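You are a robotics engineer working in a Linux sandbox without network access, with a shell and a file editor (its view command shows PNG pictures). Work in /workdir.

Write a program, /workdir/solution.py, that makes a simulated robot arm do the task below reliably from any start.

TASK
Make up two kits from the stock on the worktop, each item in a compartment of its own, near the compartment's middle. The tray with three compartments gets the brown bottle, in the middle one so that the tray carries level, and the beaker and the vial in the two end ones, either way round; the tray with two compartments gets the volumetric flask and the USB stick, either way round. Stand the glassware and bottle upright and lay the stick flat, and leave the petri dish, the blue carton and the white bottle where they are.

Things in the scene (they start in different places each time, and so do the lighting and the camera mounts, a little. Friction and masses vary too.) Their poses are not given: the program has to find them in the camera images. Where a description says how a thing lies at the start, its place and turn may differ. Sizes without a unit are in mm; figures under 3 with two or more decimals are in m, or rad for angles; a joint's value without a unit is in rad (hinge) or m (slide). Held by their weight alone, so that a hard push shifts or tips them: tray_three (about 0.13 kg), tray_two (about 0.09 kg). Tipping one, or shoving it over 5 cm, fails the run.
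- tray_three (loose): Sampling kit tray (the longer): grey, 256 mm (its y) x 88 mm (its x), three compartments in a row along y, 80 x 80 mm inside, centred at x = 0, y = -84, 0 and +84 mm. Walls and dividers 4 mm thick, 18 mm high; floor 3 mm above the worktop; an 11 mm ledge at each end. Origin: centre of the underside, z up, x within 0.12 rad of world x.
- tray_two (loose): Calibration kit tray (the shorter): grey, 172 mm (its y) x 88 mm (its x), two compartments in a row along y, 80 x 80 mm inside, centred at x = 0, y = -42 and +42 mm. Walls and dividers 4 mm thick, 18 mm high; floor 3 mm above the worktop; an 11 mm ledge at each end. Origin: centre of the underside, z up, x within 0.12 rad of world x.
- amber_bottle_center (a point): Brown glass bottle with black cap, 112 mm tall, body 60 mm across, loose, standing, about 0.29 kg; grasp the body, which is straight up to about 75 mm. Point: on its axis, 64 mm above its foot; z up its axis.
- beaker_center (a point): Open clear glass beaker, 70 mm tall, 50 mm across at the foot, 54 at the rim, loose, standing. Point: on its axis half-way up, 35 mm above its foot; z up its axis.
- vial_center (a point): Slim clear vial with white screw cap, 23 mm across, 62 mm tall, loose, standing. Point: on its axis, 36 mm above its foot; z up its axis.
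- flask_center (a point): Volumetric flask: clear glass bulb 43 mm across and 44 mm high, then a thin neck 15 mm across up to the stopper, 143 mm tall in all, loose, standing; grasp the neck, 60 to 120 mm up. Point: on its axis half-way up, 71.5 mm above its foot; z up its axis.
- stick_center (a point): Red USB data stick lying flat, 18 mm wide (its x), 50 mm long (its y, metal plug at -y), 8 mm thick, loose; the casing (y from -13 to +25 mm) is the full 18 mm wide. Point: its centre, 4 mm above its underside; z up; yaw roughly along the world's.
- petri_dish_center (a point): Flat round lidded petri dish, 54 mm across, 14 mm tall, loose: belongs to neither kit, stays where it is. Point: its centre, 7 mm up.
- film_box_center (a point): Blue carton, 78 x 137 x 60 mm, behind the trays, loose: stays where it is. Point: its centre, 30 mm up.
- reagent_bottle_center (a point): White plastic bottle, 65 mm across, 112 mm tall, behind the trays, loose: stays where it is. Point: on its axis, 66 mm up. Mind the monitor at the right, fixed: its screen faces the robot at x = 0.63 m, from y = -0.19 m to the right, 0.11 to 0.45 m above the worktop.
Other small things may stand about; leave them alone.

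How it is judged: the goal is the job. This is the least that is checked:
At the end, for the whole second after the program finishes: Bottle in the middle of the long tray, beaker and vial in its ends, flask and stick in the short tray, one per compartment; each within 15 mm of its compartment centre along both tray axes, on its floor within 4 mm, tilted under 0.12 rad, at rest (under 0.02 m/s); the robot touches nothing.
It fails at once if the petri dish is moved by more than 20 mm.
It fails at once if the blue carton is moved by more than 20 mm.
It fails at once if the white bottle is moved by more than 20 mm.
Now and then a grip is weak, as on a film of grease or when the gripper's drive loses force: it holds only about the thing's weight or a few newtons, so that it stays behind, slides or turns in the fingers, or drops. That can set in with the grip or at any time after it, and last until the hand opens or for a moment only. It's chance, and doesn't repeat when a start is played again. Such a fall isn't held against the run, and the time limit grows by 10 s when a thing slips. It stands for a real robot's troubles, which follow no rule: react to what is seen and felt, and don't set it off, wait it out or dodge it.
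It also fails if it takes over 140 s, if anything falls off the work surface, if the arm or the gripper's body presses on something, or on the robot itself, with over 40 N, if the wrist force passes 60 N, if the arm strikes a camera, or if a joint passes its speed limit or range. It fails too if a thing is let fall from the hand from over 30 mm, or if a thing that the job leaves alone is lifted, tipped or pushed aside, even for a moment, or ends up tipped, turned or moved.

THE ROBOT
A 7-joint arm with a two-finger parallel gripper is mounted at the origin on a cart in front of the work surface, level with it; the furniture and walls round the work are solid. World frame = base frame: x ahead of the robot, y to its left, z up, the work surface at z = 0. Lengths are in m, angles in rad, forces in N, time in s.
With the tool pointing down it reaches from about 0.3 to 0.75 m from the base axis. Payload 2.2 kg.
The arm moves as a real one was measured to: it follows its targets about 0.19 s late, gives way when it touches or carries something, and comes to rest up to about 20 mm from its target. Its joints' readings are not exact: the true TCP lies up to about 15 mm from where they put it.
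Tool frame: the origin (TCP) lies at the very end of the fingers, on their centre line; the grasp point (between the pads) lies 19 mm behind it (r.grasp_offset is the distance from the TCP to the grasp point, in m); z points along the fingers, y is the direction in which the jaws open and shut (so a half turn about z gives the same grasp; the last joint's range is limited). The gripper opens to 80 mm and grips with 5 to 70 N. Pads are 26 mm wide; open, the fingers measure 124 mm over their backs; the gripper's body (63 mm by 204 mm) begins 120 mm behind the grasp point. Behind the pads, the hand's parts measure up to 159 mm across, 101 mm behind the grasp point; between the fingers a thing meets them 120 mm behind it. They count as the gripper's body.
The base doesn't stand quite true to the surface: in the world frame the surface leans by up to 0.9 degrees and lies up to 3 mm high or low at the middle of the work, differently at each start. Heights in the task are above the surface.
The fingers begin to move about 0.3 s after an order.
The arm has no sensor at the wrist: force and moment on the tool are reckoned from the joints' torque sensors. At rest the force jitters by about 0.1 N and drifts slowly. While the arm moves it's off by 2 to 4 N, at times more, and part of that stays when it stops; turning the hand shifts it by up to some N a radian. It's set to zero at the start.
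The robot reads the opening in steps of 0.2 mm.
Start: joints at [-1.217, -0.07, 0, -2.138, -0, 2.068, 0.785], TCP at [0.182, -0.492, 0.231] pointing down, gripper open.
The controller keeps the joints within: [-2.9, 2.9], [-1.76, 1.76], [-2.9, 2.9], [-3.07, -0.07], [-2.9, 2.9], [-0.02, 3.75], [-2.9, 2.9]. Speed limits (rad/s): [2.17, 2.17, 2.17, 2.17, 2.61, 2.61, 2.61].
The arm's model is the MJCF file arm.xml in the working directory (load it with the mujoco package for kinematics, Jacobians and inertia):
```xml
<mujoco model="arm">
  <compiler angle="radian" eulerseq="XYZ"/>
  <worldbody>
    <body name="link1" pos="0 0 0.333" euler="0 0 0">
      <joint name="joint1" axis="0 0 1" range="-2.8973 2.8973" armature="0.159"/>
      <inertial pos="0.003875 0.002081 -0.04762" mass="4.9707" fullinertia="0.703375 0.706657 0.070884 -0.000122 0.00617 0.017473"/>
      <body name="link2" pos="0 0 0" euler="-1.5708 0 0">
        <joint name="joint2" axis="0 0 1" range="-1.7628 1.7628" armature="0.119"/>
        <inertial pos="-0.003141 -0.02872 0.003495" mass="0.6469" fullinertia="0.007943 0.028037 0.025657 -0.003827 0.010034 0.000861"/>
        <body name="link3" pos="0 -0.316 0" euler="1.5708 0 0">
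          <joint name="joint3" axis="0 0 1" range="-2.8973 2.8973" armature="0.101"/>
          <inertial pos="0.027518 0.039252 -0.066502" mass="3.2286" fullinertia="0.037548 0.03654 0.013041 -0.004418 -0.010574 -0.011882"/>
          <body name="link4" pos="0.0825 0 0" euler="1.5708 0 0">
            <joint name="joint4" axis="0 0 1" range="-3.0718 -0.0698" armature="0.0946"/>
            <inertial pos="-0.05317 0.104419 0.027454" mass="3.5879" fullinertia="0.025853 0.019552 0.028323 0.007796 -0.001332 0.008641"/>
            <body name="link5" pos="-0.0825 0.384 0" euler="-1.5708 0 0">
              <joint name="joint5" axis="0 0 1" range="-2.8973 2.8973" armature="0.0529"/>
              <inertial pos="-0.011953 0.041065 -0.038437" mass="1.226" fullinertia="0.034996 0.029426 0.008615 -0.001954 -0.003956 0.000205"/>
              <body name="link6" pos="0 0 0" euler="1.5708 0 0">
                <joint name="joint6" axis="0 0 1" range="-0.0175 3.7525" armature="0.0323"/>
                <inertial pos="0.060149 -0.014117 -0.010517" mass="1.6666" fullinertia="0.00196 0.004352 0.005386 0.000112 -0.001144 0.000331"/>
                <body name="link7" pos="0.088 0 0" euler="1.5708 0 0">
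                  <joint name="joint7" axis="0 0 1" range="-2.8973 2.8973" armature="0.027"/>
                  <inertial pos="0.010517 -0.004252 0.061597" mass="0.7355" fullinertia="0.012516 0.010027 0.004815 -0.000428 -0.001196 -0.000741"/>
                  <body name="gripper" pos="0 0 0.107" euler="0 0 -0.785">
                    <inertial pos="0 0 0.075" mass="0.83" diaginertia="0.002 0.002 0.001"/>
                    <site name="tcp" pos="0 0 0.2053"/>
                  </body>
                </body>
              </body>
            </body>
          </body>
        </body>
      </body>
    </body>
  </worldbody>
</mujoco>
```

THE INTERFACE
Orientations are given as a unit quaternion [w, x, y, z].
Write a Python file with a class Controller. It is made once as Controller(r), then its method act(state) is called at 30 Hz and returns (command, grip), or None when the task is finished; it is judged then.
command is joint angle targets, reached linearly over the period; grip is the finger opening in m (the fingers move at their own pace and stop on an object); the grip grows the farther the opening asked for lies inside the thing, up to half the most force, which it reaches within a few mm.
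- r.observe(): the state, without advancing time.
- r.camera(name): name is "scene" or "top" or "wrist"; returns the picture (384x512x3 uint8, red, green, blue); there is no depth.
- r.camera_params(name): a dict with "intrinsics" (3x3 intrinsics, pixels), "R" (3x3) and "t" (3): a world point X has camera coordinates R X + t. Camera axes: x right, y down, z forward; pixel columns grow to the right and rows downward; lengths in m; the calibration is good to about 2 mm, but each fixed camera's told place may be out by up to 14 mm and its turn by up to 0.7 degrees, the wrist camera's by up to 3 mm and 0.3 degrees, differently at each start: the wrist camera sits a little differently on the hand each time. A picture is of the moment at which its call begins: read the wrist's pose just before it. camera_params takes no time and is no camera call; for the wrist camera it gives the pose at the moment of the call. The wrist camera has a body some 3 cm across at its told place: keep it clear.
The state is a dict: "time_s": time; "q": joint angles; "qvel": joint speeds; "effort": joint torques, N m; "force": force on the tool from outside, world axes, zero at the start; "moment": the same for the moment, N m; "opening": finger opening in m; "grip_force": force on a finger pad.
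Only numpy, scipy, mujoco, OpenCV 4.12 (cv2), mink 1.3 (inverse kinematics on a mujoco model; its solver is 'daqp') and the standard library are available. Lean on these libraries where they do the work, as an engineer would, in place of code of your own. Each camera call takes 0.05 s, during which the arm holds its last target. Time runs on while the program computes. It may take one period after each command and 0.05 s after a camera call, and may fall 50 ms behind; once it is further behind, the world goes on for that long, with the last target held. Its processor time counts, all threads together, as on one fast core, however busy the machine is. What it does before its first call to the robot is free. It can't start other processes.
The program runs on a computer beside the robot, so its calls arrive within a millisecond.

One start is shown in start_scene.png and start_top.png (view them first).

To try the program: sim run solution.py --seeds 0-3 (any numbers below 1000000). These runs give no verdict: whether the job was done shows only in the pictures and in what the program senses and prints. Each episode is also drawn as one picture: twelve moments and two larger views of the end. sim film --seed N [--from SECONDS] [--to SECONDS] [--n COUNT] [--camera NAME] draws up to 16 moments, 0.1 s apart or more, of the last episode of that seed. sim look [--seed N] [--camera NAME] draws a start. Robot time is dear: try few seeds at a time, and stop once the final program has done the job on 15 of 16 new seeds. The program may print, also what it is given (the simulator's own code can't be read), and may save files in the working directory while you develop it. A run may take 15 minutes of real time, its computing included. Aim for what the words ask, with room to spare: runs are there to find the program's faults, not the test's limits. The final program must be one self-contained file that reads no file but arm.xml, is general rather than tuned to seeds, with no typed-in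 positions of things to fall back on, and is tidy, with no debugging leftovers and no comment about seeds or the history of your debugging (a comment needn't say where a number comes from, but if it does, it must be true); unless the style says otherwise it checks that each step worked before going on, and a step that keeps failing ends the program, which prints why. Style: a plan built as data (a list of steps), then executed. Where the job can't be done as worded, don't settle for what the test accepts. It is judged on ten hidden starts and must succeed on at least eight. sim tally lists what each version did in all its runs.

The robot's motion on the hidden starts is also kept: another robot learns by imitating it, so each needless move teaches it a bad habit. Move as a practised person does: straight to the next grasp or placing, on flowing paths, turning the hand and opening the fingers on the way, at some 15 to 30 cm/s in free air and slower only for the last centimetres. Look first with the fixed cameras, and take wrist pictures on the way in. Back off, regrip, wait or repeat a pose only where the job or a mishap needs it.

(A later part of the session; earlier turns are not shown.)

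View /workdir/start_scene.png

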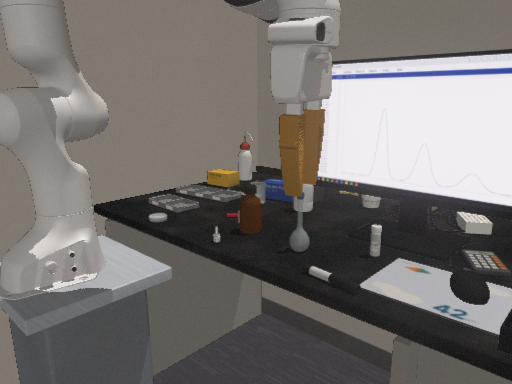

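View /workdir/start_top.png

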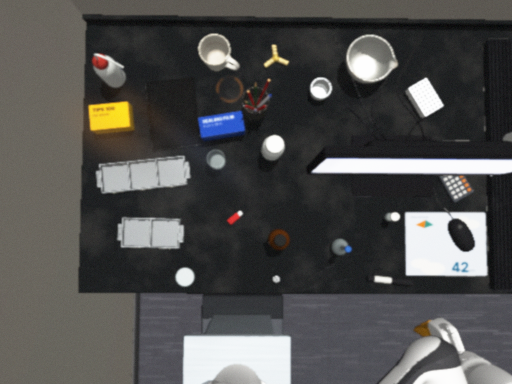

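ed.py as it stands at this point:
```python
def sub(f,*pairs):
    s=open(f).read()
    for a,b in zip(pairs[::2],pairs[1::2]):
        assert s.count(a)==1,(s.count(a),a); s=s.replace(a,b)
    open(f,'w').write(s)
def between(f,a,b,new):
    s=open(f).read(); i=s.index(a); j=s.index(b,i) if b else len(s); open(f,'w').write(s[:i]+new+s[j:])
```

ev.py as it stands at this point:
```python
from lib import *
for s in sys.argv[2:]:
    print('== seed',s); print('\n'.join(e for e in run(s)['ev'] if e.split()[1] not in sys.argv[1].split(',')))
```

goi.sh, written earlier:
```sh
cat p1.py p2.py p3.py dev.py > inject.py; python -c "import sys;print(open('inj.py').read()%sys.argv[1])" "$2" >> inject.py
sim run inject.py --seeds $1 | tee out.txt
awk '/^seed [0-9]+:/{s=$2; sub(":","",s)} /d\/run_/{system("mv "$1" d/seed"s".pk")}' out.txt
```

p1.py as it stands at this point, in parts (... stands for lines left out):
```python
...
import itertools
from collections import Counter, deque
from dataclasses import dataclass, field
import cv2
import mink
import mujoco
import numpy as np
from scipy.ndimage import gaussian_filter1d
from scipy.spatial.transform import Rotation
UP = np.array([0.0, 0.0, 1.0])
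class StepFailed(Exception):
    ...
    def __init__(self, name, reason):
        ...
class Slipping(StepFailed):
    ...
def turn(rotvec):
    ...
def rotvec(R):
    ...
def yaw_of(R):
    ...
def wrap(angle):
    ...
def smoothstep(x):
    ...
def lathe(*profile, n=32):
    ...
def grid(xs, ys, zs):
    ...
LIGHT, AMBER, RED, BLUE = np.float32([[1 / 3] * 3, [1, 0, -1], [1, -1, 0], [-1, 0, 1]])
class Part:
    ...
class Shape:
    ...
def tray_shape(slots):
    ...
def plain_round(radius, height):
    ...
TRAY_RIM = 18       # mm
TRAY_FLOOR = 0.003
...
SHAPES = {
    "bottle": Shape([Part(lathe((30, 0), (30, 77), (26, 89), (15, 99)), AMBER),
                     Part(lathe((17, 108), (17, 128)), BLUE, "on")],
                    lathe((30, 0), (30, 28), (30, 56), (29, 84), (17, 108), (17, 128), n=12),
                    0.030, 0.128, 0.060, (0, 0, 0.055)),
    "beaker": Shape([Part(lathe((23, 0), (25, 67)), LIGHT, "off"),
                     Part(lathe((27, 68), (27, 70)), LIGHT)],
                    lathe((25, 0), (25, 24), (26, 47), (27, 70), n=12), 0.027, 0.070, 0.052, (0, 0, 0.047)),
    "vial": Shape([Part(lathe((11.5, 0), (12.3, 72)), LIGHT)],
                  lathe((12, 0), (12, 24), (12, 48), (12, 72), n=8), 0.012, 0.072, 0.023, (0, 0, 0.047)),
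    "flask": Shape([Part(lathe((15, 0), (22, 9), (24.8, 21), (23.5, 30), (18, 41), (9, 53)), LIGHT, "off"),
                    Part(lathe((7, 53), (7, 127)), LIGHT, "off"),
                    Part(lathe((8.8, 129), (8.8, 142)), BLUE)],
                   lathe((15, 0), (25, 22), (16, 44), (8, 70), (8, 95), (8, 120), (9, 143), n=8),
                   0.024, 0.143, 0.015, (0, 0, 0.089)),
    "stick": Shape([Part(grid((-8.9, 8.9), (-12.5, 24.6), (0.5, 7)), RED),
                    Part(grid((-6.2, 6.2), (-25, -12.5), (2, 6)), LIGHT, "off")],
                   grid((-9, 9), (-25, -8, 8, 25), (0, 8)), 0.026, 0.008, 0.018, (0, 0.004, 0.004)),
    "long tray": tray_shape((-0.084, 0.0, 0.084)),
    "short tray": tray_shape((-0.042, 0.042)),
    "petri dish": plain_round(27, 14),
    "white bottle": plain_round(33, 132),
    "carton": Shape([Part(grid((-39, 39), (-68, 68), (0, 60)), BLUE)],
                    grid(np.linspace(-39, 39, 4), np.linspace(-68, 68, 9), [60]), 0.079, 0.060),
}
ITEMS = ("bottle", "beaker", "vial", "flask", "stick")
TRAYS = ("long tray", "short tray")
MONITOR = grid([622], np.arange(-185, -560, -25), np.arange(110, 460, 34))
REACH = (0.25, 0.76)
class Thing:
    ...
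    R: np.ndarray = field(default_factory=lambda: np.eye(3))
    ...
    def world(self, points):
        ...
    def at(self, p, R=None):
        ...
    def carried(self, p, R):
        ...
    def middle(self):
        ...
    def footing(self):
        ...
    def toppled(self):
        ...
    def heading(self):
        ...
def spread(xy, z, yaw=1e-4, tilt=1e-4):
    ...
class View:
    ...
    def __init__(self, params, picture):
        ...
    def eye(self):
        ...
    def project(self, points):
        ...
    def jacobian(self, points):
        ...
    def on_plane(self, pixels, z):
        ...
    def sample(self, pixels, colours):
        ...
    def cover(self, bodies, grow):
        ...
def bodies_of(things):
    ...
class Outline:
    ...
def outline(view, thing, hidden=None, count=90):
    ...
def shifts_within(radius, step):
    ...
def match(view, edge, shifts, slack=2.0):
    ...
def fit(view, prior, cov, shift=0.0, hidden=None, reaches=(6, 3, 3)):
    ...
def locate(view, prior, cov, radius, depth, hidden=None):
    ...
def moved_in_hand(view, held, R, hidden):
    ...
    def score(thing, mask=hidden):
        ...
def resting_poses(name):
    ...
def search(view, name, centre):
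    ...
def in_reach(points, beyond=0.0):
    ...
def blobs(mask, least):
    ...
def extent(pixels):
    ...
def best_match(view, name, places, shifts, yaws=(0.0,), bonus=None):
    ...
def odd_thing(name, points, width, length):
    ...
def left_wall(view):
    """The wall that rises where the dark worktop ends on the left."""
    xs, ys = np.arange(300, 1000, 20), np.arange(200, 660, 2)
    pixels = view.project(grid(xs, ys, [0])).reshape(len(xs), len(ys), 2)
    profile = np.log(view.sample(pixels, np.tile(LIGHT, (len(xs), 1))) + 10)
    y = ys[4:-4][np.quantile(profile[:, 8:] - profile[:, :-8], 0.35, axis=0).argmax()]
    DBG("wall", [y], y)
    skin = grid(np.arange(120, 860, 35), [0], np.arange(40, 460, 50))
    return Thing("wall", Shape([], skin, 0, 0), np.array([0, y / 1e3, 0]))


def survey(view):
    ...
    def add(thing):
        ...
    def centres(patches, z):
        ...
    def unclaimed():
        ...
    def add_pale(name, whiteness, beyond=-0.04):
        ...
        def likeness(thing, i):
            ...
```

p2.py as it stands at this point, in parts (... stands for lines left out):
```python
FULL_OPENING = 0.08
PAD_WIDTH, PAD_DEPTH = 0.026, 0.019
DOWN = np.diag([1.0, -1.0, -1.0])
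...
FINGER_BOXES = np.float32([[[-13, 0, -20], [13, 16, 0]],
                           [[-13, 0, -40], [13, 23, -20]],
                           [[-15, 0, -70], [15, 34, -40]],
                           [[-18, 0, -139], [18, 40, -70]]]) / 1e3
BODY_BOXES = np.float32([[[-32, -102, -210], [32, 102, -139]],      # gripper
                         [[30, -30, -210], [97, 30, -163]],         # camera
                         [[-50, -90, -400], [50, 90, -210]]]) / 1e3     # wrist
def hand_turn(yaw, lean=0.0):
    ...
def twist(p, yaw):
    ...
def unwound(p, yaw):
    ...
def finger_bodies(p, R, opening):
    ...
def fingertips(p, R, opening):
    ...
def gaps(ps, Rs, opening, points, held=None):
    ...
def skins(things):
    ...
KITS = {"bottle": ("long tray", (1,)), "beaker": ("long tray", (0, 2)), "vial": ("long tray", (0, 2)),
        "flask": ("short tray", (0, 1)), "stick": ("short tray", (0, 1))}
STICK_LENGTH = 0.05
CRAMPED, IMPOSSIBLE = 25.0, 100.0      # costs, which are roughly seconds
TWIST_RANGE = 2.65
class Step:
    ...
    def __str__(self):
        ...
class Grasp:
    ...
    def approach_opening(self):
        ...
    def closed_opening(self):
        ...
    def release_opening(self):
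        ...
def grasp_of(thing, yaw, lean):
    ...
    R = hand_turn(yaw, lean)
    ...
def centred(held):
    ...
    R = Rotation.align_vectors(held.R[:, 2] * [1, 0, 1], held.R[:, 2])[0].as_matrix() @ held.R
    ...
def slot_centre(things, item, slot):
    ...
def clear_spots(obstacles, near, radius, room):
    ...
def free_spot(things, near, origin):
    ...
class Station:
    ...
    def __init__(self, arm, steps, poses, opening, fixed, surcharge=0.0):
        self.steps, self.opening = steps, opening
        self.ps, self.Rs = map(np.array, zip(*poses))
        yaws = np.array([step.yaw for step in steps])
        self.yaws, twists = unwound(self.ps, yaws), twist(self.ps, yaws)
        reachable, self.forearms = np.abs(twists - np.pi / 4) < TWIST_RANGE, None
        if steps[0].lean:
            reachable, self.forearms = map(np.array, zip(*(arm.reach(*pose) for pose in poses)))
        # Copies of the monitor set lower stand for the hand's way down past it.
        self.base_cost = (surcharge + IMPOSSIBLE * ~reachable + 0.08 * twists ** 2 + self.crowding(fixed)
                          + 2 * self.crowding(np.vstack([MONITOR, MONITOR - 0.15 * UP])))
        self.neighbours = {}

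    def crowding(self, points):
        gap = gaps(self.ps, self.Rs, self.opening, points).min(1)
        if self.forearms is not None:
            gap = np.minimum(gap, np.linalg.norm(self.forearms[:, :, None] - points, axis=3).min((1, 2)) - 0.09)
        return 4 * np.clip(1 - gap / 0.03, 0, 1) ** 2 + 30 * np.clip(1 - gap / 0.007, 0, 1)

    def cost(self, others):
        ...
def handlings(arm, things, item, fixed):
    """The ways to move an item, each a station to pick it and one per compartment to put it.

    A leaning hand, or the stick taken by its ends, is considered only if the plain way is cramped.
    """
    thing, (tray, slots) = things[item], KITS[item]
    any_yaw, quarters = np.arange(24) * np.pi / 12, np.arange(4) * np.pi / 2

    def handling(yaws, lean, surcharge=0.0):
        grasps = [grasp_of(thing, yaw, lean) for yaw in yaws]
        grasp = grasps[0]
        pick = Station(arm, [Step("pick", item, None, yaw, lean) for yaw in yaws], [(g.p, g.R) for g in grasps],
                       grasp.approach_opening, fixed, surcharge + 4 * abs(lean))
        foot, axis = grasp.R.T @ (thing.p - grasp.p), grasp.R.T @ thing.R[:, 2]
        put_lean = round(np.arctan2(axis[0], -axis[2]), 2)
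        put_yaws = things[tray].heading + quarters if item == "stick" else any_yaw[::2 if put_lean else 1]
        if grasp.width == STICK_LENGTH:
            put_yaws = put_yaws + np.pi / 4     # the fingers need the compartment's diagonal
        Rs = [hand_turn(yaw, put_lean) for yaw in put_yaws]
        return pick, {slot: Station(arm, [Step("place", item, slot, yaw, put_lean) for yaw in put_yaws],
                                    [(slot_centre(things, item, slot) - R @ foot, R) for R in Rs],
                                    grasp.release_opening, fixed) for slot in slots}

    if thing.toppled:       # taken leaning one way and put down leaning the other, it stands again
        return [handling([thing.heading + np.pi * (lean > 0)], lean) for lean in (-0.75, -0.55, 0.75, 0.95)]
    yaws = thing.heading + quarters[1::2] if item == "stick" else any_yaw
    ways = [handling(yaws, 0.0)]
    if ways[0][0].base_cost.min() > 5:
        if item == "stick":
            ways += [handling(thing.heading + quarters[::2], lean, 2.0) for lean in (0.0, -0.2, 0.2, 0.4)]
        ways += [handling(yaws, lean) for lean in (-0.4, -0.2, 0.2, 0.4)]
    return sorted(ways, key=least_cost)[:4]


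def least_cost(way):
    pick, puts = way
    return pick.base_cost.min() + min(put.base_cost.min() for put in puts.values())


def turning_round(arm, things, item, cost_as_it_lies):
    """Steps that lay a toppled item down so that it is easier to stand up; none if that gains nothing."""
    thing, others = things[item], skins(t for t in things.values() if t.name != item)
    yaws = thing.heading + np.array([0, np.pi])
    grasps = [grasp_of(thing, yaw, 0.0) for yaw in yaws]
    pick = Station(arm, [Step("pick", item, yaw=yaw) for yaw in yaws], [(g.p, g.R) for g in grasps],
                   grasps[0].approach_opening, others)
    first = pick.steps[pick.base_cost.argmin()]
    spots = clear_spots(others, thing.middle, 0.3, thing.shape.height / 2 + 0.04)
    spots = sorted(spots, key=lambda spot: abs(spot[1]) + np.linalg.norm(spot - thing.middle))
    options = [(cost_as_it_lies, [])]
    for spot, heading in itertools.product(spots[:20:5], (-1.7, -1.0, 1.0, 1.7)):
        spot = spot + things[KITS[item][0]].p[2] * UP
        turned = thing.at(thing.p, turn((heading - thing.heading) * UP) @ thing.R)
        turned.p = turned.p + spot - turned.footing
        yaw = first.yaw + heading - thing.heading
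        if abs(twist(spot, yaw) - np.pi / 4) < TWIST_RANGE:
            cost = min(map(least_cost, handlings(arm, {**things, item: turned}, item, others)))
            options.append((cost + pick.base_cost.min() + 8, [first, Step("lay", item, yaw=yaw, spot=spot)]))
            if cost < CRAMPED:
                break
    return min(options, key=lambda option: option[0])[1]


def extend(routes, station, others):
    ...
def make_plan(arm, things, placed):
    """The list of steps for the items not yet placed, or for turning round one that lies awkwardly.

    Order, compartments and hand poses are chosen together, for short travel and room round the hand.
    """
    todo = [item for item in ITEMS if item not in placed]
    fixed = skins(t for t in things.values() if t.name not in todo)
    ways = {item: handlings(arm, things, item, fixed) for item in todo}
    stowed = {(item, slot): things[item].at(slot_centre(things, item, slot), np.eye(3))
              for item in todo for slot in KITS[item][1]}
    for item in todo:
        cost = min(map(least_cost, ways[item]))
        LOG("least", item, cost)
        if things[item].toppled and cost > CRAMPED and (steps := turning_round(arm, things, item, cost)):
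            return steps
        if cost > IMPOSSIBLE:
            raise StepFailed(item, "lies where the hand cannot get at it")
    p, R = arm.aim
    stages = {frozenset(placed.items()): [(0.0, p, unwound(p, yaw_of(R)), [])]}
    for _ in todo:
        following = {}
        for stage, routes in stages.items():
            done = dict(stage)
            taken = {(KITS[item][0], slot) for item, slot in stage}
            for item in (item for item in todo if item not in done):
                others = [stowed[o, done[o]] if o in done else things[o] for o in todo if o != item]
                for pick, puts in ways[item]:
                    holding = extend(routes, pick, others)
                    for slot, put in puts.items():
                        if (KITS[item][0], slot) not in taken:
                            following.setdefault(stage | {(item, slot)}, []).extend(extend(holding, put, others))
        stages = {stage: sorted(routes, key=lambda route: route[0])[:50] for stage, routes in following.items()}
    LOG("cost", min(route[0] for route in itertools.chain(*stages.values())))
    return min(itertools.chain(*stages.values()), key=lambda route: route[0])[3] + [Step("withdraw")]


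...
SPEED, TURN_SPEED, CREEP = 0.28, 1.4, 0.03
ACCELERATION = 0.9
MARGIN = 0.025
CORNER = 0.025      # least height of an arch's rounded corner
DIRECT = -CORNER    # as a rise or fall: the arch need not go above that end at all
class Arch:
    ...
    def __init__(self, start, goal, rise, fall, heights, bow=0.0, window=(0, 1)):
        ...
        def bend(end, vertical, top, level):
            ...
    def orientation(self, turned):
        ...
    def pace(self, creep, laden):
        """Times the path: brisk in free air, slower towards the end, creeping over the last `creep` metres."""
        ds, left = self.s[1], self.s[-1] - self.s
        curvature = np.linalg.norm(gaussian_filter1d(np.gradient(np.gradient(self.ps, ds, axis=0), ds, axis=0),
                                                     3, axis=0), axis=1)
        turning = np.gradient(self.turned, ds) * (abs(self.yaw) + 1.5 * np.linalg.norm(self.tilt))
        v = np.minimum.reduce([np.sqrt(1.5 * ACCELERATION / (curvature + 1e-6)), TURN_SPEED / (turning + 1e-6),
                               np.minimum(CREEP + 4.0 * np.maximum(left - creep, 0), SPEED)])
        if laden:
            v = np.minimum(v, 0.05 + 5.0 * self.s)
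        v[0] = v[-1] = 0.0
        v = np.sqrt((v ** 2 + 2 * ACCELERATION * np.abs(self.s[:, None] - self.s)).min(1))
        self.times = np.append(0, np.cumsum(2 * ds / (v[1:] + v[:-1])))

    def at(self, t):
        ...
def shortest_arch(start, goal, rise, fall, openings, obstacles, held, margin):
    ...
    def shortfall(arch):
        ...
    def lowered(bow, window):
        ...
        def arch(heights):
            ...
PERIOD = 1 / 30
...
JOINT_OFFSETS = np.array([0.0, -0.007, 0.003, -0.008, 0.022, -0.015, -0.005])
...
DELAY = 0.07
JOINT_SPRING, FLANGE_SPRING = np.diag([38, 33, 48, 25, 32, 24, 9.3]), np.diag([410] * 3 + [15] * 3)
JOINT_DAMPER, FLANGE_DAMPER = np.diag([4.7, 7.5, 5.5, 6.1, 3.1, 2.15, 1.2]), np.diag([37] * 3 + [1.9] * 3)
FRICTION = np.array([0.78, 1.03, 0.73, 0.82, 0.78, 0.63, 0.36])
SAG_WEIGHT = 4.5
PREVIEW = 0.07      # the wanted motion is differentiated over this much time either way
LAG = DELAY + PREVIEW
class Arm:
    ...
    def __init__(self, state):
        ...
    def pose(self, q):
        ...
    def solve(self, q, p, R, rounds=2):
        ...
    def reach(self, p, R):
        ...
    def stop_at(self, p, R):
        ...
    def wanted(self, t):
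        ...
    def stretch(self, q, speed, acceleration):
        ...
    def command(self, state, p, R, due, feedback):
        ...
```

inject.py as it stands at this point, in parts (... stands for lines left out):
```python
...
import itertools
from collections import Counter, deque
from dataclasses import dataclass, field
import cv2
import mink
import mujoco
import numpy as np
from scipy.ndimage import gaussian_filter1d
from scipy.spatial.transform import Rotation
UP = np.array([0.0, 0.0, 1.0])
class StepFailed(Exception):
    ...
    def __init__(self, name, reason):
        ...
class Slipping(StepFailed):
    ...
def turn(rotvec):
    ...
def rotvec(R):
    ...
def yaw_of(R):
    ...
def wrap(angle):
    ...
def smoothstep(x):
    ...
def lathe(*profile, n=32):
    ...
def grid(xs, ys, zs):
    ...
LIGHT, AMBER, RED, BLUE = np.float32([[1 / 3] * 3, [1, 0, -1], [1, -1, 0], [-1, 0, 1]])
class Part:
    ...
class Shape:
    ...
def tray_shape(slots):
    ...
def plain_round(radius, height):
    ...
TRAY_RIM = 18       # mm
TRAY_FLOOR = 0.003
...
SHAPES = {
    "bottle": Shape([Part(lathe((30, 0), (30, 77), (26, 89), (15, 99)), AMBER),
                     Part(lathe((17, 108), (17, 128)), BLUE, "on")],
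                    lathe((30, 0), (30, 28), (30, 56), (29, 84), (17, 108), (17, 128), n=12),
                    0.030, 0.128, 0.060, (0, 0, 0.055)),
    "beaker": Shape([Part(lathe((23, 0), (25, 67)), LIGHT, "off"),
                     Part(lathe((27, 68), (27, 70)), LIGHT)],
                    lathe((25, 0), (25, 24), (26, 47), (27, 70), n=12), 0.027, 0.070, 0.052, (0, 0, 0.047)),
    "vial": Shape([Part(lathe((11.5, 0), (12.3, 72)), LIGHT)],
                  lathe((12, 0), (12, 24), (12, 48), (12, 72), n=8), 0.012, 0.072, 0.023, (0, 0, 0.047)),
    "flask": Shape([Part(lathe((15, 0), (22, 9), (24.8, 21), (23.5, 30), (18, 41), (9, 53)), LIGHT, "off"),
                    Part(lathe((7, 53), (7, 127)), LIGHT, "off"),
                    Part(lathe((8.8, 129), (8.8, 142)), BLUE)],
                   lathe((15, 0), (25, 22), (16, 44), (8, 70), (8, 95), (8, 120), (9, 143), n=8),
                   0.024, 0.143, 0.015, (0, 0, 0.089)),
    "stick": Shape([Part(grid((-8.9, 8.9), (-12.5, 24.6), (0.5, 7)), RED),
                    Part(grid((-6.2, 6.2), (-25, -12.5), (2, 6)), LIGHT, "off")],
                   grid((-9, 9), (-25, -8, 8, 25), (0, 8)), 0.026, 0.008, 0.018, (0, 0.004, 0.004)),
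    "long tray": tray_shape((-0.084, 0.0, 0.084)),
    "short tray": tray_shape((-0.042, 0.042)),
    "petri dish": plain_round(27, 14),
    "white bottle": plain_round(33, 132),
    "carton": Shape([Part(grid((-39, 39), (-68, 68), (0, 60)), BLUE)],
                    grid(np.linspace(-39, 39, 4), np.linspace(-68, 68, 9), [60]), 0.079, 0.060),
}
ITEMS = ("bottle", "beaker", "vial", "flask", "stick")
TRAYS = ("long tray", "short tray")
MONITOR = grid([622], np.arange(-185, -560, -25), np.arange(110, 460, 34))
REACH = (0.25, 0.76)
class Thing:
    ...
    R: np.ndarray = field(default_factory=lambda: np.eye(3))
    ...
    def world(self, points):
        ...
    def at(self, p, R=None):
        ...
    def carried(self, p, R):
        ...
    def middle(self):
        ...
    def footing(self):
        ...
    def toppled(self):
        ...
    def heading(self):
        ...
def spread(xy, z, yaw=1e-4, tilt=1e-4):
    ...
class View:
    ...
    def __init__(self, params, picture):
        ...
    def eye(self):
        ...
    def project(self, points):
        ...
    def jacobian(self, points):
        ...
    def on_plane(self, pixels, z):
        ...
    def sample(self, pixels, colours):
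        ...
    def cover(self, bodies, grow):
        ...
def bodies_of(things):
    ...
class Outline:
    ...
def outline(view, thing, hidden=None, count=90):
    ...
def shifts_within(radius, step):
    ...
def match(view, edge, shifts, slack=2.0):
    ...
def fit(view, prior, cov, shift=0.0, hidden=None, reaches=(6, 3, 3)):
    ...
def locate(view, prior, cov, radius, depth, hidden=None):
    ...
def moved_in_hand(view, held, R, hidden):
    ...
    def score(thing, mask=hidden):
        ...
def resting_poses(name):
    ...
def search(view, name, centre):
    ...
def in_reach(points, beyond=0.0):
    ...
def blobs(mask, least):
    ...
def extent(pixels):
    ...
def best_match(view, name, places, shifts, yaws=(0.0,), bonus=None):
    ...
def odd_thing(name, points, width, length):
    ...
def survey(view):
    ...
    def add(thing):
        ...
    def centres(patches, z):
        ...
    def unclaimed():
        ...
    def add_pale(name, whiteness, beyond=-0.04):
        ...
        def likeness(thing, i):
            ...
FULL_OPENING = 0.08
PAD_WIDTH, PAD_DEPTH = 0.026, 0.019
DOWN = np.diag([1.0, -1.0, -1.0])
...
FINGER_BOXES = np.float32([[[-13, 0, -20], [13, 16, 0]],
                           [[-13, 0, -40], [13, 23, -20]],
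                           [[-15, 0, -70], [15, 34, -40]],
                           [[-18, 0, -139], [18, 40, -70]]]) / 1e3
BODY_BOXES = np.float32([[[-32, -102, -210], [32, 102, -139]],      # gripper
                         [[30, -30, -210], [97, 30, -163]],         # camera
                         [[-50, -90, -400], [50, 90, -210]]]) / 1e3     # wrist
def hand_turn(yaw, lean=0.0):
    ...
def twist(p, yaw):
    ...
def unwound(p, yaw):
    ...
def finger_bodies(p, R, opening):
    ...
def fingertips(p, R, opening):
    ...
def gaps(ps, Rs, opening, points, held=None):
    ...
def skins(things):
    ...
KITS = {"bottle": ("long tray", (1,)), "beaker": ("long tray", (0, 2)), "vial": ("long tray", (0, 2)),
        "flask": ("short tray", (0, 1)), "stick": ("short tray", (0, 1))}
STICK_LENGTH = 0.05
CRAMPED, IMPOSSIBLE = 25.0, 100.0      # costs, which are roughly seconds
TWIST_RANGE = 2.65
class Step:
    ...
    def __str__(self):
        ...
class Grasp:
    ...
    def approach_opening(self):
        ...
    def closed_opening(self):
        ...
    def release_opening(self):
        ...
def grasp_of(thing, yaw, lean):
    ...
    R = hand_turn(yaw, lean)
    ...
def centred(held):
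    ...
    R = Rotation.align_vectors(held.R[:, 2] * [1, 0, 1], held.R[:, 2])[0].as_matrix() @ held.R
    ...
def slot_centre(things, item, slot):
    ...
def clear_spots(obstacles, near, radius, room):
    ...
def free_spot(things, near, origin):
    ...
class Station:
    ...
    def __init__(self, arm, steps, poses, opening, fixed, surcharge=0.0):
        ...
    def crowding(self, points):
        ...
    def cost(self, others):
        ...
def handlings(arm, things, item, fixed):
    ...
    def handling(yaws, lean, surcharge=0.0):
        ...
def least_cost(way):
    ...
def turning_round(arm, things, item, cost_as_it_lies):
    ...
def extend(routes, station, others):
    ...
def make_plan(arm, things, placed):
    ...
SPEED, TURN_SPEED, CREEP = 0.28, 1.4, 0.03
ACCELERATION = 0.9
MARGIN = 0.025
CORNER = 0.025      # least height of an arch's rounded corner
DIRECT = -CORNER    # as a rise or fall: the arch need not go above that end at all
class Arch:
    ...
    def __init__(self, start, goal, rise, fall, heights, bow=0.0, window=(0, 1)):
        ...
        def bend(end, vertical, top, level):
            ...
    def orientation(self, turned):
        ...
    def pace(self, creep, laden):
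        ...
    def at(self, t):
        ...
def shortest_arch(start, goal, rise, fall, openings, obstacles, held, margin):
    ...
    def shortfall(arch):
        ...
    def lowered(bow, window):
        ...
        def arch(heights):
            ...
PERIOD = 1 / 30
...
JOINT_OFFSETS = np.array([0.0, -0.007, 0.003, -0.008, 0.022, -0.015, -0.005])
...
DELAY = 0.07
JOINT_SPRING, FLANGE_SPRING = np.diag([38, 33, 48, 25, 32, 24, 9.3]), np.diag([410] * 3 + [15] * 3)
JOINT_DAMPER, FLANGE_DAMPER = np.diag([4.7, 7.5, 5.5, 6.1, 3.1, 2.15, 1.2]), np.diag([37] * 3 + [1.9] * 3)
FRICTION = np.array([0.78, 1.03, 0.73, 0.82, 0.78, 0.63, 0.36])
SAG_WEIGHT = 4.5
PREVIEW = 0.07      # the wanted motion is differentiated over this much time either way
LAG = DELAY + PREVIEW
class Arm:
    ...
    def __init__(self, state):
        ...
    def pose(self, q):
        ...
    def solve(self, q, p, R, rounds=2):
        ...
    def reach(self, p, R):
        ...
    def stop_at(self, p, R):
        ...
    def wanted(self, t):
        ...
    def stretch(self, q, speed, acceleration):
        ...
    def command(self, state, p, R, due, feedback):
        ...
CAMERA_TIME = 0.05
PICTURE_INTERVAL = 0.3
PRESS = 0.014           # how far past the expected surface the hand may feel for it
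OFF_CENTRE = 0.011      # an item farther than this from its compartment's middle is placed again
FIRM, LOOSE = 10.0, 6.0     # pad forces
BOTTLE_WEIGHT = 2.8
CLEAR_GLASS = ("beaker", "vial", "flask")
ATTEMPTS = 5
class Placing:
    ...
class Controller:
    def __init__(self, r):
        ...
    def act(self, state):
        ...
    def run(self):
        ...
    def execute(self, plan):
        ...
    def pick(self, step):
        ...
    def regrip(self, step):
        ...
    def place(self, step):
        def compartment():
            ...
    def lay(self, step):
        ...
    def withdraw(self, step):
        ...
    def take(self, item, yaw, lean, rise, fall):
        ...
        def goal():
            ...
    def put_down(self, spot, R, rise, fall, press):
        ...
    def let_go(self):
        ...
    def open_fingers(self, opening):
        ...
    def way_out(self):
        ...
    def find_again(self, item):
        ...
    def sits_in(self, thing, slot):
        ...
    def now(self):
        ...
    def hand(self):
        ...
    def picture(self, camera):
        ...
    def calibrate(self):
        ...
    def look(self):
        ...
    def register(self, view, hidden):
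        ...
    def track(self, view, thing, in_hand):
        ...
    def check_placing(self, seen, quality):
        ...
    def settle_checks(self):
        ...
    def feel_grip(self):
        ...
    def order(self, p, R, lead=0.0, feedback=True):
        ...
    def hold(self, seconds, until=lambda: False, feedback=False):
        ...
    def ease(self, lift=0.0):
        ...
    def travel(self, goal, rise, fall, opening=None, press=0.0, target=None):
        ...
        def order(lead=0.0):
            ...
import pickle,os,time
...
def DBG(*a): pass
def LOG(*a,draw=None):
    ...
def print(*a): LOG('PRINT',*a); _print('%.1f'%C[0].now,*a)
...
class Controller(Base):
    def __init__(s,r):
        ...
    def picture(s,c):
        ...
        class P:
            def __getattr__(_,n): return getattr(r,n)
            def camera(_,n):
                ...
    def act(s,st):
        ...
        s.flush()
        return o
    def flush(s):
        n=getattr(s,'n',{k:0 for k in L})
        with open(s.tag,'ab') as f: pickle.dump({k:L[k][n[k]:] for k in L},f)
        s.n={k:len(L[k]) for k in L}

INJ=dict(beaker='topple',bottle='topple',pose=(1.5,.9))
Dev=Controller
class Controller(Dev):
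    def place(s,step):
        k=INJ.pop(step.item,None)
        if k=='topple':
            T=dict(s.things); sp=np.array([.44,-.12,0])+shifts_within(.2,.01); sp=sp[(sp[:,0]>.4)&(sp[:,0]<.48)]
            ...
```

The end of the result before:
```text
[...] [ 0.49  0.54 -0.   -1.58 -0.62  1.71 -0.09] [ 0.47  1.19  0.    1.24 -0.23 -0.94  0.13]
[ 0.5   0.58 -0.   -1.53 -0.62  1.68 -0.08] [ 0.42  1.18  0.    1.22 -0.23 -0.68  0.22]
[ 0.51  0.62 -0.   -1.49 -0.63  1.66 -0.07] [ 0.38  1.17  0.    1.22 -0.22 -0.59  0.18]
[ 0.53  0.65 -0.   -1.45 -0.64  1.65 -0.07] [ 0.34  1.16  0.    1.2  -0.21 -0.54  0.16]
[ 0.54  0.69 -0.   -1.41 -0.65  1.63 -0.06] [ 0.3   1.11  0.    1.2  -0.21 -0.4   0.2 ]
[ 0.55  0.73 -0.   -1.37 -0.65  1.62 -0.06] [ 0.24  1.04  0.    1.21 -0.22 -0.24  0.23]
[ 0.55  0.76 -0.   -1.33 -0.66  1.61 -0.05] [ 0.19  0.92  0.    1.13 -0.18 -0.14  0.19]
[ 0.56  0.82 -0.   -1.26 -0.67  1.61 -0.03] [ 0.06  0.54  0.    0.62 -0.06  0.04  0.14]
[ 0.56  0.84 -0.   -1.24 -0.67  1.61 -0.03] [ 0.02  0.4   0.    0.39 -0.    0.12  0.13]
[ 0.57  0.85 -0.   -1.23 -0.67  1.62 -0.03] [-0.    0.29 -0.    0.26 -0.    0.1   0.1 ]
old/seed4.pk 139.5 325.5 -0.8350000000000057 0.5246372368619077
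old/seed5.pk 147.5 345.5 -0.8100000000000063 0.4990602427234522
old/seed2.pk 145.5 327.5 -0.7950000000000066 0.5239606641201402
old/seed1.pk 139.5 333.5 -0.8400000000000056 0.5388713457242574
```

```bash
cd /workdir; python - <<'E'
from ed import *
sub('p1.py','"""The wall that rises where the dark worktop ends on the left."""','"""The wall that rises just beyond the dark worktop\'s left end."""','np.array([0, y / 1e3, 0])','np.array([0, y / 1e3 + 0.018, 0])')
sub('p2.py','''    if ways[0][0].base_cost.min() > 5:
''','''    if max(least_cost(ways[0], [slot]) for slot in slots) > 5:
''','''    return sorted(ways, key=least_cost)[:4]
''','''    ranks = [np.argsort([least_cost(way, [slot]) for way in ways]) for slot in slots]
    return [ways[i] for i in np.unique(np.array(ranks)[:, :3])]
''','''def least_cost(way):
    pick, puts = way
    return pick.base_cost.min() + min(put.base_cost.min() for put in puts.values())''','''def least_cost(way, slots=None):
    pick, puts = way
    return pick.base_cost.min() + min(puts[slot].base_cost.min() for slot in slots or puts)''','1.5 * np.linalg.norm(self.tilt)','2.5 * np.linalg.norm(self.tilt)',
'''        gap = gaps(self.ps, self.Rs, self.opening, points).min(1)
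''','''        points = points[np.linalg.norm(points[:, :2] - self.ps[0, :2], axis=1) < (0.5 if self.steps[0].lean else 0.16)]
        if not len(points):
            return 0.0
        gap = gaps(self.ps, self.Rs, self.opening, points).min(1)
''')
E
for i in 0 1 2 3; do OMP_NUM_THREADS=1 python dry.py $i > o$i.txt 2>&1 & done; wait; cat o[0-3].txt | sed 's/ err0//g'
```

```text
135.png cost30 T26 cpu0.18 0.11 pick stick[gap17 mon17 lean-0.4 H93 w18 tw1.3] place stick[gap17 mon17 lean-0.4 H56 w18 tw-0.3]
153.png cost29 T26 cpu0.36 0.18 pick stick[gap7 mon175 lean-0.4 H230 w18 tw-0.7] place stick[gap11 mon28 lean-0.4 H175 w18 tw-0.2]
30.png cost27 T27 cpu0.91 0.02 pick beaker[gap25 mon93 lean-0.2 H234 w52 tw-0.5] place beaker[gap24 mon93 lean-0.2 H80 w52 tw-1.9]
34.png cost33 T25 cpu0.43 0.17 pick beaker[gap3 mon19 lean-0.4 H100 w52 tw2.1] place beaker[gap5 mon25 lean-0.4 H81 w52 tw1.3]
10.png cost26 T24 cpu0.28 0.10 pick stick[gap18 mon18 lean-0.4 H145 w18 tw1.6] place stick[gap19 mon19 lean-0.4 H56 w18 tw1.1]
107.png cost26 T25 cpu0.39 0.10 pick flask[gap23 mon23 lean-0.2 H159 w15 tw2.4] place flask[gap11 mon23 lean-0.2 H165 w15 tw1.4]
114.png cost28 T24 cpu0.34 0.14 pick vial[gap19 mon23 lean0.4 H161 w23 tw-0.6] place vial[gap21 mon26 lean0.4 H81 w23 tw0.8]
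121.png cost26 T27 cpu0.69 0.16 pick beaker[gap24 mon35 lean0.2 H98 w52 tw-0.1] place beaker[gap19 mon35 lean0.2 H123 w52 tw0.2]
125.png cost39 T25 cpu0.19 0.12 pick stick[gap13 mon57 lean0.0 H94 w50 tw0.1] place stick[gap13 mon57 lean-0.0 H50 w50 tw0.4]
129.png cost28 T27 cpu0.19 0.01 pick stick[gap29 mon29 lean0.4 H160 w18 tw-0.7] place stick[gap22 mon29 lean0.4 H95 w18 tw1.3]
132.png cost27 T25 cpu0.20 0.09 pick stick[gap16 mon16 lean-0.4 H145 w18 tw2.1] place stick[gap16 mon16 lean-0.4 H57 w18 tw1.1]
143.png cost23 T23 cpu0.39 0.15 pick flask[gap19 mon23 lean-0.2 H169 w15 tw2.1] place flask[gap21 mon26 lean-0.2 H122 w15 tw1.1]
154.png cost22 T24 cpu0.06 0.26 pick beaker[gap9 mon65 lean0.0 H90 w52 tw0.0]
165.png cost22 T21 cpu0.09 0.05 pick stick[gap7 mon25 lean0.0 H148 w18 tw-1.2] place stick[gap7 mon25 lean0.0 H50 w18 tw-1.8]
27.png cost26 T24 cpu0.08 0.21 place flask[gap22 mon96 lean0.0 H231 w15 tw-1.4]
39.png cost24 T23 cpu0.07 0.13 pick stick[gap7 mon63 lean0.0 H156 w18 tw1.8] place stick[gap7 mon63 lean0.0 H51 w18 tw1.1]
108.png cost26 T24 cpu0.48 0.10 pick vial[gap25 mon25 lean-0.2 H238 w23 tw-2.2] place vial[gap25 mon25 lean-0.2 H123 w23 tw-0.4] pick stick[gap25 mon25 lean-0.2 H145 w18 tw1.7] place stick[gap26 mon26 lean-0.2 H53 w18 tw-0.2]
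115.png cost26 T24 cpu0.38 0.11 pick beaker[gap22 mon36 lean-0.4 H92 w52 tw2.1] place beaker[gap4 mon34 lean-0.4 H144 w52 tw1.3]
133.png cost24 T23 cpu0.05 0.10 place beaker[gap9 mon73 lean-0.0 H98 w52 tw1.2]
137.png cost42 T27 cpu0.17 0.10 pick stick[gap35 mon58 lean-0.2 H93 w50 tw3.2] place stick[gap22 mon58 lean-0.2 H93 w50 tw0.4]
17.png cost37 T22 cpu0.18 0.04 pick stick[gap3 mon145 lean0.2 H108 w50 tw-0.2] place stick[gap7 mon145 lean0.2 H52 w50 tw0.4]
24.png cost43 T27 cpu0.62 0.02 pick stick[gap21 mon50 lean0.4 H96 w50 tw0.7] place stick[gap21 mon50 lean0.4 H56 w50 tw0.6] pick beaker[gap14 mon32 lean-0.2 H89 w52 tw2.4] place beaker[gap24 mon32 lean-0.2 H80 w52 tw1.0]
28.png cost28 T25 cpu0.20 0.12 pick stick[gap8 mon121 lean-0.4 H93 w18 tw1.9] place stick[gap11 mon40 lean-0.4 H140 w18 tw1.1]
105.png cost30 T25 cpu0.35 0.06 pick vial[gap13 mon25 lean-0.4 H90 w23 tw2.4] place vial[gap16 mon29 lean-0.4 H81 w23 tw1.6]
127.png cost23 T23 cpu0.34 0.07 pick vial[gap29 mon29 lean0.4 H101 w23 tw0.6] place vial[gap33 mon33 lean0.4 H80 w23 tw0.5]
130.png cost23 T23 cpu0.18 0.11 pick stick[gap23 mon31 lean0.2 H90 w18 tw-1.3] place stick[gap23 mon38 lean0.2 H54 w18 tw-0.5]
134.png cost26 T25 cpu0.05 0.11 pick stick[gap7 mon32 lean0.0 H145 w18 tw1.7] place stick[gap7 mon32 lean0.0 H51 w18 tw-0.2]
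163.png cost30 T25 cpu0.49 0.08 pick stick[gap7 mon74 lean-0.4 H94 w18 tw1.3] place stick[gap7 mon79 lean-0.4 H56 w18 tw-0.4]
25.png cost23 T22 cpu0.61 0.02 pick bottle[gap19 mon25 lean-0.2 H142 w60 tw1.8] place bottle[gap24 mon31 lean-0.2 H143 w60 tw1.1]
```

```bash
cd /workdir; python - <<'E'
from ed import *
between('p2.py','        # Copies of the monitor','        self.neighbours = {}','''        # What does not give way counts extra; the lower copy of the monitor stands for the way down past it.
        solid = np.vstack([skins(t for t in fixed if t.name == "wall"), MONITOR - 0.15 * UP])
        self.base_cost = (surcharge + IMPOSSIBLE * ~reachable + 0.08 * twists ** 2
                          + self.crowding(skins(fixed)) + 2 * self.crowding(solid))
''')
sub('p2.py','fixed = skins(t for t in things.values() if t.name not in todo)','fixed = [t for t in things.values() if t.name not in todo]','skins(t for t in things.values() if t.name != item)','[t for t in things.values() if t.name != item]','clear_spots(others,','clear_spots(skins(others),')
E
bash goi.sh 4,5 "vial='topple',flask='topple'"; python ev.py fit,arch,chk,calib,register,cost,least 4 5; bash goi.sh 6,121 "beaker='topple',bottle='topple',pose=(1.5,.9)"; python ev.py fit,arch,chk,calib,register,cost,least 6 121
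```

```text
seed 4: ran (69.44 s, 1.99 s of it while the program computed)
  peaks (forces smoothed over 0.04 s; joint_speed as a share of its limit): {'wrist_N': 10.38, 'joint_speed': 0.76}
  printed:
    d/run_a32a02b927.pk
    7.3 During 'place flask': the flask INJECTED.
    27.8 During 'place vial': the vial INJECTED.
    68.0 Both kits are made up.
seed 5: ran (78.05 s, 4.68 s of it while the program computed)
  peaks (forces smoothed over 0.04 s; joint_speed as a share of its limit): {'wrist_N': 8.16, 'joint_speed': 0.61}
  printed:
    d/run_24f716353b.pk
    5.0 During 'place beaker': the beaker is held only loosely.
    17.1 During 'place flask': the flask INJECTED.
    41.3 During 'place vial': the vial INJECTED.
    61.2 During 'place vial': the vial has moved in the fingers; its compartment is the nearest place to put it.
    64.1 During 'withdraw': the vial is not seen to sit in its compartment.
    67.5 During 'pick vial': the vial is not where it was expected.
    76.2 Giving up: the vial is nowhere to be seen.
seed 4 drawn, picture: /workdir/pics/film_21_4.png
seed 5 drawn, picture: /workdir/pics/film_21_5.png
2 run
== seed 4
0.24 step pick flask None 5.236 0.000
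3.02 grasp [ 0.377  0.218 -0.138] 13.104 10.047
3.02 step place flask 1 5.236 0.000
6.06 touch [0.589 0.588 5.101] 5.847
7.26 PRINT During 'place flask': the flask INJECTED.
9.36 search flask 0.349 [ 373.607 -253.012   31.989] [ 0.825  0.555 -0.106]
9.36 sits flask 0 [-143.679 -442.343   28.989]
9.36 sits flask 1 [-143.679 -526.343   28.989]
9.36 step pick flask None 0.593 0.000
11.44 touch [1.786 1.047 6.131] 16.191
11.99 grasp [2.068 1.004 6.96 ] 11.760 35.184
11.99 step lay flask None -1.700 0.000
13.34 inhand flask 0.418 0.813 0.760 22.365
15.38 touch [ 0.632 -0.389 -8.752] 6.009
15.78 step pick stick None 4.616 0.000
17.55 touch [ 0.264 -2.209  2.371] 5.552
18.10 grasp [ 0.607 -2.125  2.715] 13.776 35.148
18.10 step place stick 1 -0.090 -0.000
20.47 touch [-0.525  0.746  0.394] 10.103
20.87 step pick vial None 0.000 0.000
21.37 sits stick 1 [-1.107  1.407 -1.474]
23.82 grasp [-0.235 -0.276 -0.04 ] 21.000 11.331
23.82 step place vial 2 0.524 0.000
26.57 touch [-0.176  1.506  3.041] 5.881
27.77 PRINT During 'place vial': the vial INJECTED.
29.93 search vial 0.409 [ 396.623 -255.534   15.46 ] [0.888 0.46  0.014]
29.93 sits vial 0 [  11.85  -434.621   12.461]
29.93 sits vial 2 [  11.85  -602.621   12.461]
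29.93 step pick vial None 0.478 0.000
32.23 touch [ 0.51  -0.44   4.224] 5.863
32.77 grasp [ 0.995 -0.701  4.703] 18.816 35.246
32.77 step lay vial None -1.700 0.000
35.14 touch [-0.236 -0.263  1.134] 8.280
35.54 step pick vial None -1.705 -0.550
37.67 touch [-0.596 -0.854  1.072] 5.997
38.23 grasp [ 0.098 -1.187  1.508] 18.984 35.431
38.23 step place vial 2 2.094 1.020
45.04 touch [-0.326  0.277 -2.596] 9.081
45.44 step pick bottle None 2.356 0.000
45.94 sits vial 2 [ 0.417  2.677 -2.319]
49.54 grasp [ 0.414 -0.575  0.969] 56.448 35.436
49.54 step place bottle 1 1.571 0.000
52.14 touch [-0.378  1.689  1.664] 7.433
52.54 step pick flask None 1.431 0.750
53.04 sits bottle 1 [-0.417  1.983  0.168]
55.88 grasp [-1.165  0.175  0.042] 9.912 30.324
55.88 step place flask 0 1.571 -0.630
57.23 inhand flask 0.509 0.602 0.541 11.810
58.81 inhand flask 0.547 0.565 0.667 12.629
59.12 inhand flask 0.331 0.504 0.486 23.662
59.27 touch [0.2  0.57 7.64] 7.743
59.71 step pick beaker None 2.880 0.000
60.21 sits flask 0 [0.213 3.568 0.784]
63.74 grasp [ 0.256 -0.22   1.111] 50.064 15.711
63.74 step place beaker 0 1.047 0.000
66.56 touch [-0.334  0.808  1.495] 7.781
66.96 step withdraw None 0.000 0.000
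67.46 sits beaker 0 [-0.421  1.103 -0.279]
68.04 PRINT Both kits are made up.
== seed 5
0.16 step pick beaker None 0.000 0.000
3.04 grasp [0.708 0.137 0.798] 50.064 25.828
3.04 step place beaker 2 0.262 0.000
5.03 PRINT During 'place beaker': the beaker is held only loosely.
5.03 step regrip beaker None 0.000 0.000
5.89 grasp [ 0.768 -1.534 -1.424] 50.064 14.489
5.89 step place beaker 2 0.262 0.000
9.82 touch [ 1.052  0.011 -0.911] 9.453
10.22 step pick flask None 0.262 0.000
10.72 sits beaker 2 [ 0.411  0.479 -2.272]
13.52 grasp [0.012 0.178 0.666] 11.256 35.023
13.52 step place flask 1 0.524 0.000
15.88 touch [0.129 0.814 4.143] 6.188
17.08 PRINT During 'place flask': the flask INJECTED.
19.18 search flask 0.399 [436.457 -99.234  28.308] [ 0.899  0.427 -0.101]
19.18 sits flask 0 [-150.17  -312.481   25.307]
19.18 sits flask 1 [-150.17  -396.481   25.307]
19.18 step pick flask None 0.443 -0.550
22.23 touch [0.649 1.111 3.725] 6.396
22.77 grasp [0.986 1.144 3.62 ] 10.752 35.531
22.77 step place flask 1 1.571 1.120
27.86 touch [ 0.177  0.037 -4.576] 5.704
28.26 step pick stick None 1.646 0.000
28.76 sits flask 1 [-0.087  4.043 -4.862]
31.52 touch [-0.953 -0.511  3.279] 6.572
32.08 grasp [ 0.168 -0.238  4.209] 13.776 35.292
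32.08 step place stick 0 1.507 0.000
34.01 touch [-0.414  0.701 -0.364] 11.429
34.41 step pick vial None 0.524 0.200
34.91 sits stick 0 [-0.196  1.201  1.072]
37.36 grasp [-0.82  -0.459  0.123] 21.000 11.325
37.36 step place vial 0 0.524 0.200
40.08 touch [-0.249  1.367  1.063] 6.453
41.27 PRINT During 'place vial': the vial INJECTED.
43.41 search vial 0.427 [509.147 -97.398  13.366] [-0.875 -0.484 -0.02 ]
43.41 sits vial 0 [  44.007 -159.962   10.624]
43.41 sits vial 2 [  44.007 -327.962   10.624]
43.41 step pick vial None 0.505 0.000
45.67 touch [ 0.224 -0.232  3.765] 9.552
46.22 grasp [ 0.64  -0.337  4.571] 18.816 35.360
46.22 step lay vial None 1.442 0.000
47.83 touch [-0.204 -0.294 -3.375] 10.957
48.23 step pick bottle None 1.309 0.000
50.97 grasp [ 0.072 -0.383  0.442] 56.112 29.732
50.97 step place bottle 1 1.309 0.000
53.37 touch [-0.368  1.305  4.219] 12.773
53.77 step pick vial None 1.447 0.750
54.27 sits bottle 1 [0.315 0.177 2.435]
56.55 touch [-1.084 -1.731  3.718] 5.537
57.10 grasp [-0.391 -2.176  4.472] 18.984 35.477
57.10 step place vial 0 5.760 -0.870
60.67 inhand vial 0.319 0.610 0.683 9.813
60.98 inhand vial 0.133 0.680 0.780 14.371
61.23 PRINT During 'place vial': the vial has moved in the fingers; its compartment is the nearest place to put it.
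62.57 touch [-1.308 -1.513 -7.571] 6.138
62.97 step withdraw None 0.000 0.000
64.10 PRINT During 'withdraw': the vial is not seen to sit in its compartment.
65.83 search vial 0.036 [485.921  33.998   1.921] [-0. -0.  1.]
65.83 sits vial 0 [ 32.462 -27.722  -0.716]
65.83 sits vial 2 [  32.462 -195.722   -0.716]
65.83 step pick vial None 5.760 0.000
67.48 PRINT During 'pick vial': the vial is not where it was expected.
68.88 search vial -0.085 [569.431 190.416   6.61 ] [0. 0. 1.]
70.92 search vial -0.022 [478.739 102.736  13.164] [ 0.075 -0.997  0.006]
73.74 search vial -0.217 [ 450.195 -114.439    1.024] [ 0. -0.  1.]
76.24 search vial -0.144 [635.374 185.47   -0.243] [0. 0. 1.]
76.24 PRINT Giving up: the vial is nowhere to be seen.
seed 6: ran (61.25 s, 1.7 s of it while the program computed)
  peaks (forces smoothed over 0.04 s; joint_speed as a share of its limit): {'wrist_N': 9.39, 'joint_speed': 0.64}
  printed:
    d/run_a7ad752e61.pk
    8.0 During 'place beaker': the beaker INJECTED.
    34.6 During 'place bottle': the bottle INJECTED.
    56.8 During 'place flask': the flask has moved in the fingers; its compartment is the nearest place to put it.
    59.8 Both kits are made up.
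seed 121: ran (59.87 s, 1.77 s of it while the program computed)
  peaks (forces smoothed over 0.04 s; joint_speed as a share of its limit): {'wrist_N': 8.22, 'joint_speed': 0.77}
  printed:
    d/run_259b6b5fd8.pk
    11.1 During 'place beaker': the beaker has slipped out of the fingers.
    16.5 During 'place beaker': the beaker is held only loosely.
    30.7 During 'place bottle': the bottle INJECTED.
    39.2 During 'place flask': the flask has moved in the fingers; its compartment is the nearest place to put it.
    58.4 Both kits are made up.
seed 6 drawn, picture: /workdir/pics/film_23_6.png
seed 121 drawn, picture: /workdir/pics/film_23_121.png
2 run
== seed 6
0.15 step pick beaker None 5.760 0.000
2.78 grasp [0.817 0.39  0.258] 50.064 20.823
2.78 step place beaker 2 5.760 0.000
6.87 touch [-0.809  0.075 -2.601] 5.629
8.03 PRINT During 'place beaker': the beaker INJECTED.
10.62 search beaker 0.126 [ 356.714 -248.483   27.05 ] [-0.189 -0.982  0.018]
10.62 sits beaker 0 [-300.197 -254.671   25.027]
10.62 sits beaker 2 [-300.197 -422.671   25.027]
10.62 step pick beaker None 1.381 0.750
14.23 grasp [-1.496  0.059  0.031] 50.064 18.804
14.23 step place beaker 2 5.236 -0.800
20.12 touch [-0.569 -1.312  2.192] 5.610
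20.48 step pick stick None 5.770 0.000
20.98 sits beaker 2 [-2.884  5.679 -2.426]
23.50 touch [-1.466  0.292 -0.949] 7.292
24.05 grasp [-0.795  0.33  -0.402] 15.456 35.175
24.05 step place stick 0 -0.021 -0.000
25.92 touch [-0.716 -0.014 -0.125] 9.661
26.32 step pick bottle None 0.000 0.000
26.82 sits stick 0 [-1.578  0.41  -4.122]
29.72 grasp [ 0.24  -0.089  0.797] 57.120 35.004
29.72 step place bottle 1 1.047 0.000
33.45 touch [-0.075 -0.677 -0.361] 6.757
34.65 PRINT During 'place bottle': the bottle INJECTED.
37.20 search bottle 0.188 [439.839  55.439  35.275] [-0.049 -0.999 -0.017]
37.20 sits bottle 1 [-195.858  -38.928   29.982]
37.20 step pick bottle None 1.522 0.750
40.82 grasp [-0.707 -0.284 -0.01 ] 56.448 35.343
40.82 step place bottle 1 1.571 -0.840
44.65 touch [-1.251  1.09   2.361] 6.360
45.05 step pick vial None 2.094 0.000
45.55 sits bottle 1 [-0.995  1.634  0.925]
48.73 grasp [ 0.283 -0.701  0.215] 21.000 11.321
48.73 step place vial 0 2.094 0.000
50.75 touch [  0.814   0.399 -10.408] 12.101
51.15 step pick flask None 2.880 0.000
51.65 sits vial 0 [  2.802  -7.059 -15.692]
54.27 grasp [ 0.012 -0.34   1.247] 11.256 35.029
54.27 step place flask 1 2.618 0.000
56.57 inhand flask 0.415 0.593 0.840 8.324
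56.82 PRINT During 'place flask': the flask has moved in the fingers; its compartment is the nearest place to put it.
58.22 touch [-0.029  1.26  -4.547] 7.772
58.62 step withdraw None 0.000 0.000
59.80 sits flask 1 [-0.069  1.827 -4.92 ]
59.80 PRINT Both kits are made up.
== seed 121
0.16 step pick stick None 5.421 0.000
2.77 touch [-0.099  0.459 -1.122] 11.725
3.32 grasp [ 0.262  0.177 -0.531] 15.456 35.132
3.32 step place stick 0 1.484 0.000
6.90 touch [0.229 0.855 1.189] 23.172
7.30 step pick beaker None 1.571 -0.200
7.80 sits stick 0 [0.633 0.614 0.271]
10.03 grasp [0.373 0.67  0.962] 50.064 26.973
10.03 step place beaker 2 5.236 -0.200
11.05 PRINT During 'place beaker': the beaker has slipped out of the fingers.
12.37 search beaker 0.329 [ 629.    -139.71     4.987] [ 0. -0.  1.]
12.37 sits beaker 0 [ 296.288 -344.343    1.988]
12.37 sits beaker 2 [ 296.288 -512.343    1.988]
12.37 step pick beaker None 1.571 -0.200
15.12 grasp [0.325 0.809 0.114] 50.064 17.901
15.12 step place beaker 2 5.236 -0.200
16.08 touch [-0.833 -0.309  7.997] 6.205
16.48 PRINT During 'place beaker': the beaker is held only loosely.
16.48 step regrip beaker None 0.000 0.000
17.38 grasp [-1.115  0.395  1.599] 50.064 19.254
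17.38 step place beaker 2 5.236 -0.200
20.40 inhand beaker 0.129 0.410 0.653 10.252
20.72 inhand beaker 0.317 0.460 0.694 9.455
21.10 touch [ 0.057 -2.126  0.533] 10.376
21.50 step pick bottle None 5.236 0.000
22.00 sits beaker 2 [-0.959  2.584 -3.77 ]
25.03 grasp [ 0.123 -0.242  0.962] 56.112 30.271
25.03 step place bottle 1 5.236 -0.000
29.53 touch [-0.528 -0.593 -3.65 ] 6.635
30.73 PRINT During 'place bottle': the bottle INJECTED.
33.28 search bottle 0.046 [471.375 -78.187  32.532] [-0.05  -0.999 -0.019]
33.28 sits bottle 1 [ 137.696 -373.721   28.232]
33.28 step pick flask None 1.309 0.000
36.37 grasp [-0.04  -0.197  0.599] 11.256 35.027
36.37 step place flask 1 1.309 0.000
38.98 inhand flask 0.264 0.634 0.833 8.934
39.23 PRINT During 'place flask': the flask has moved in the fingers; its compartment is the nearest place to put it.
40.47 touch [ 0.32  -0.273 -4.764] 7.385
40.87 step pick bottle None 1.520 0.750
41.37 sits flask 1 [ 0.248 -0.017 -1.828]
44.23 grasp [-1.109 -0.129  0.563] 56.112 25.482
44.23 step place bottle 1 5.236 -0.840
49.93 touch [-1.018 -0.492  3.152] 7.842
50.33 step pick vial None 5.236 0.000
50.83 sits bottle 1 [-0.545  1.059  2.059]
54.18 grasp [ 0.105 -0.489 -0.073] 21.000 10.633
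54.18 step place vial 0 5.236 0.000
56.93 touch [-0.77  -0.541 -1.242] 11.736
57.33 step withdraw None 0.000 0.000
58.42 sits vial 0 [-2.357  4.984 -3.761]
58.42 PRINT Both kits are made up.
```

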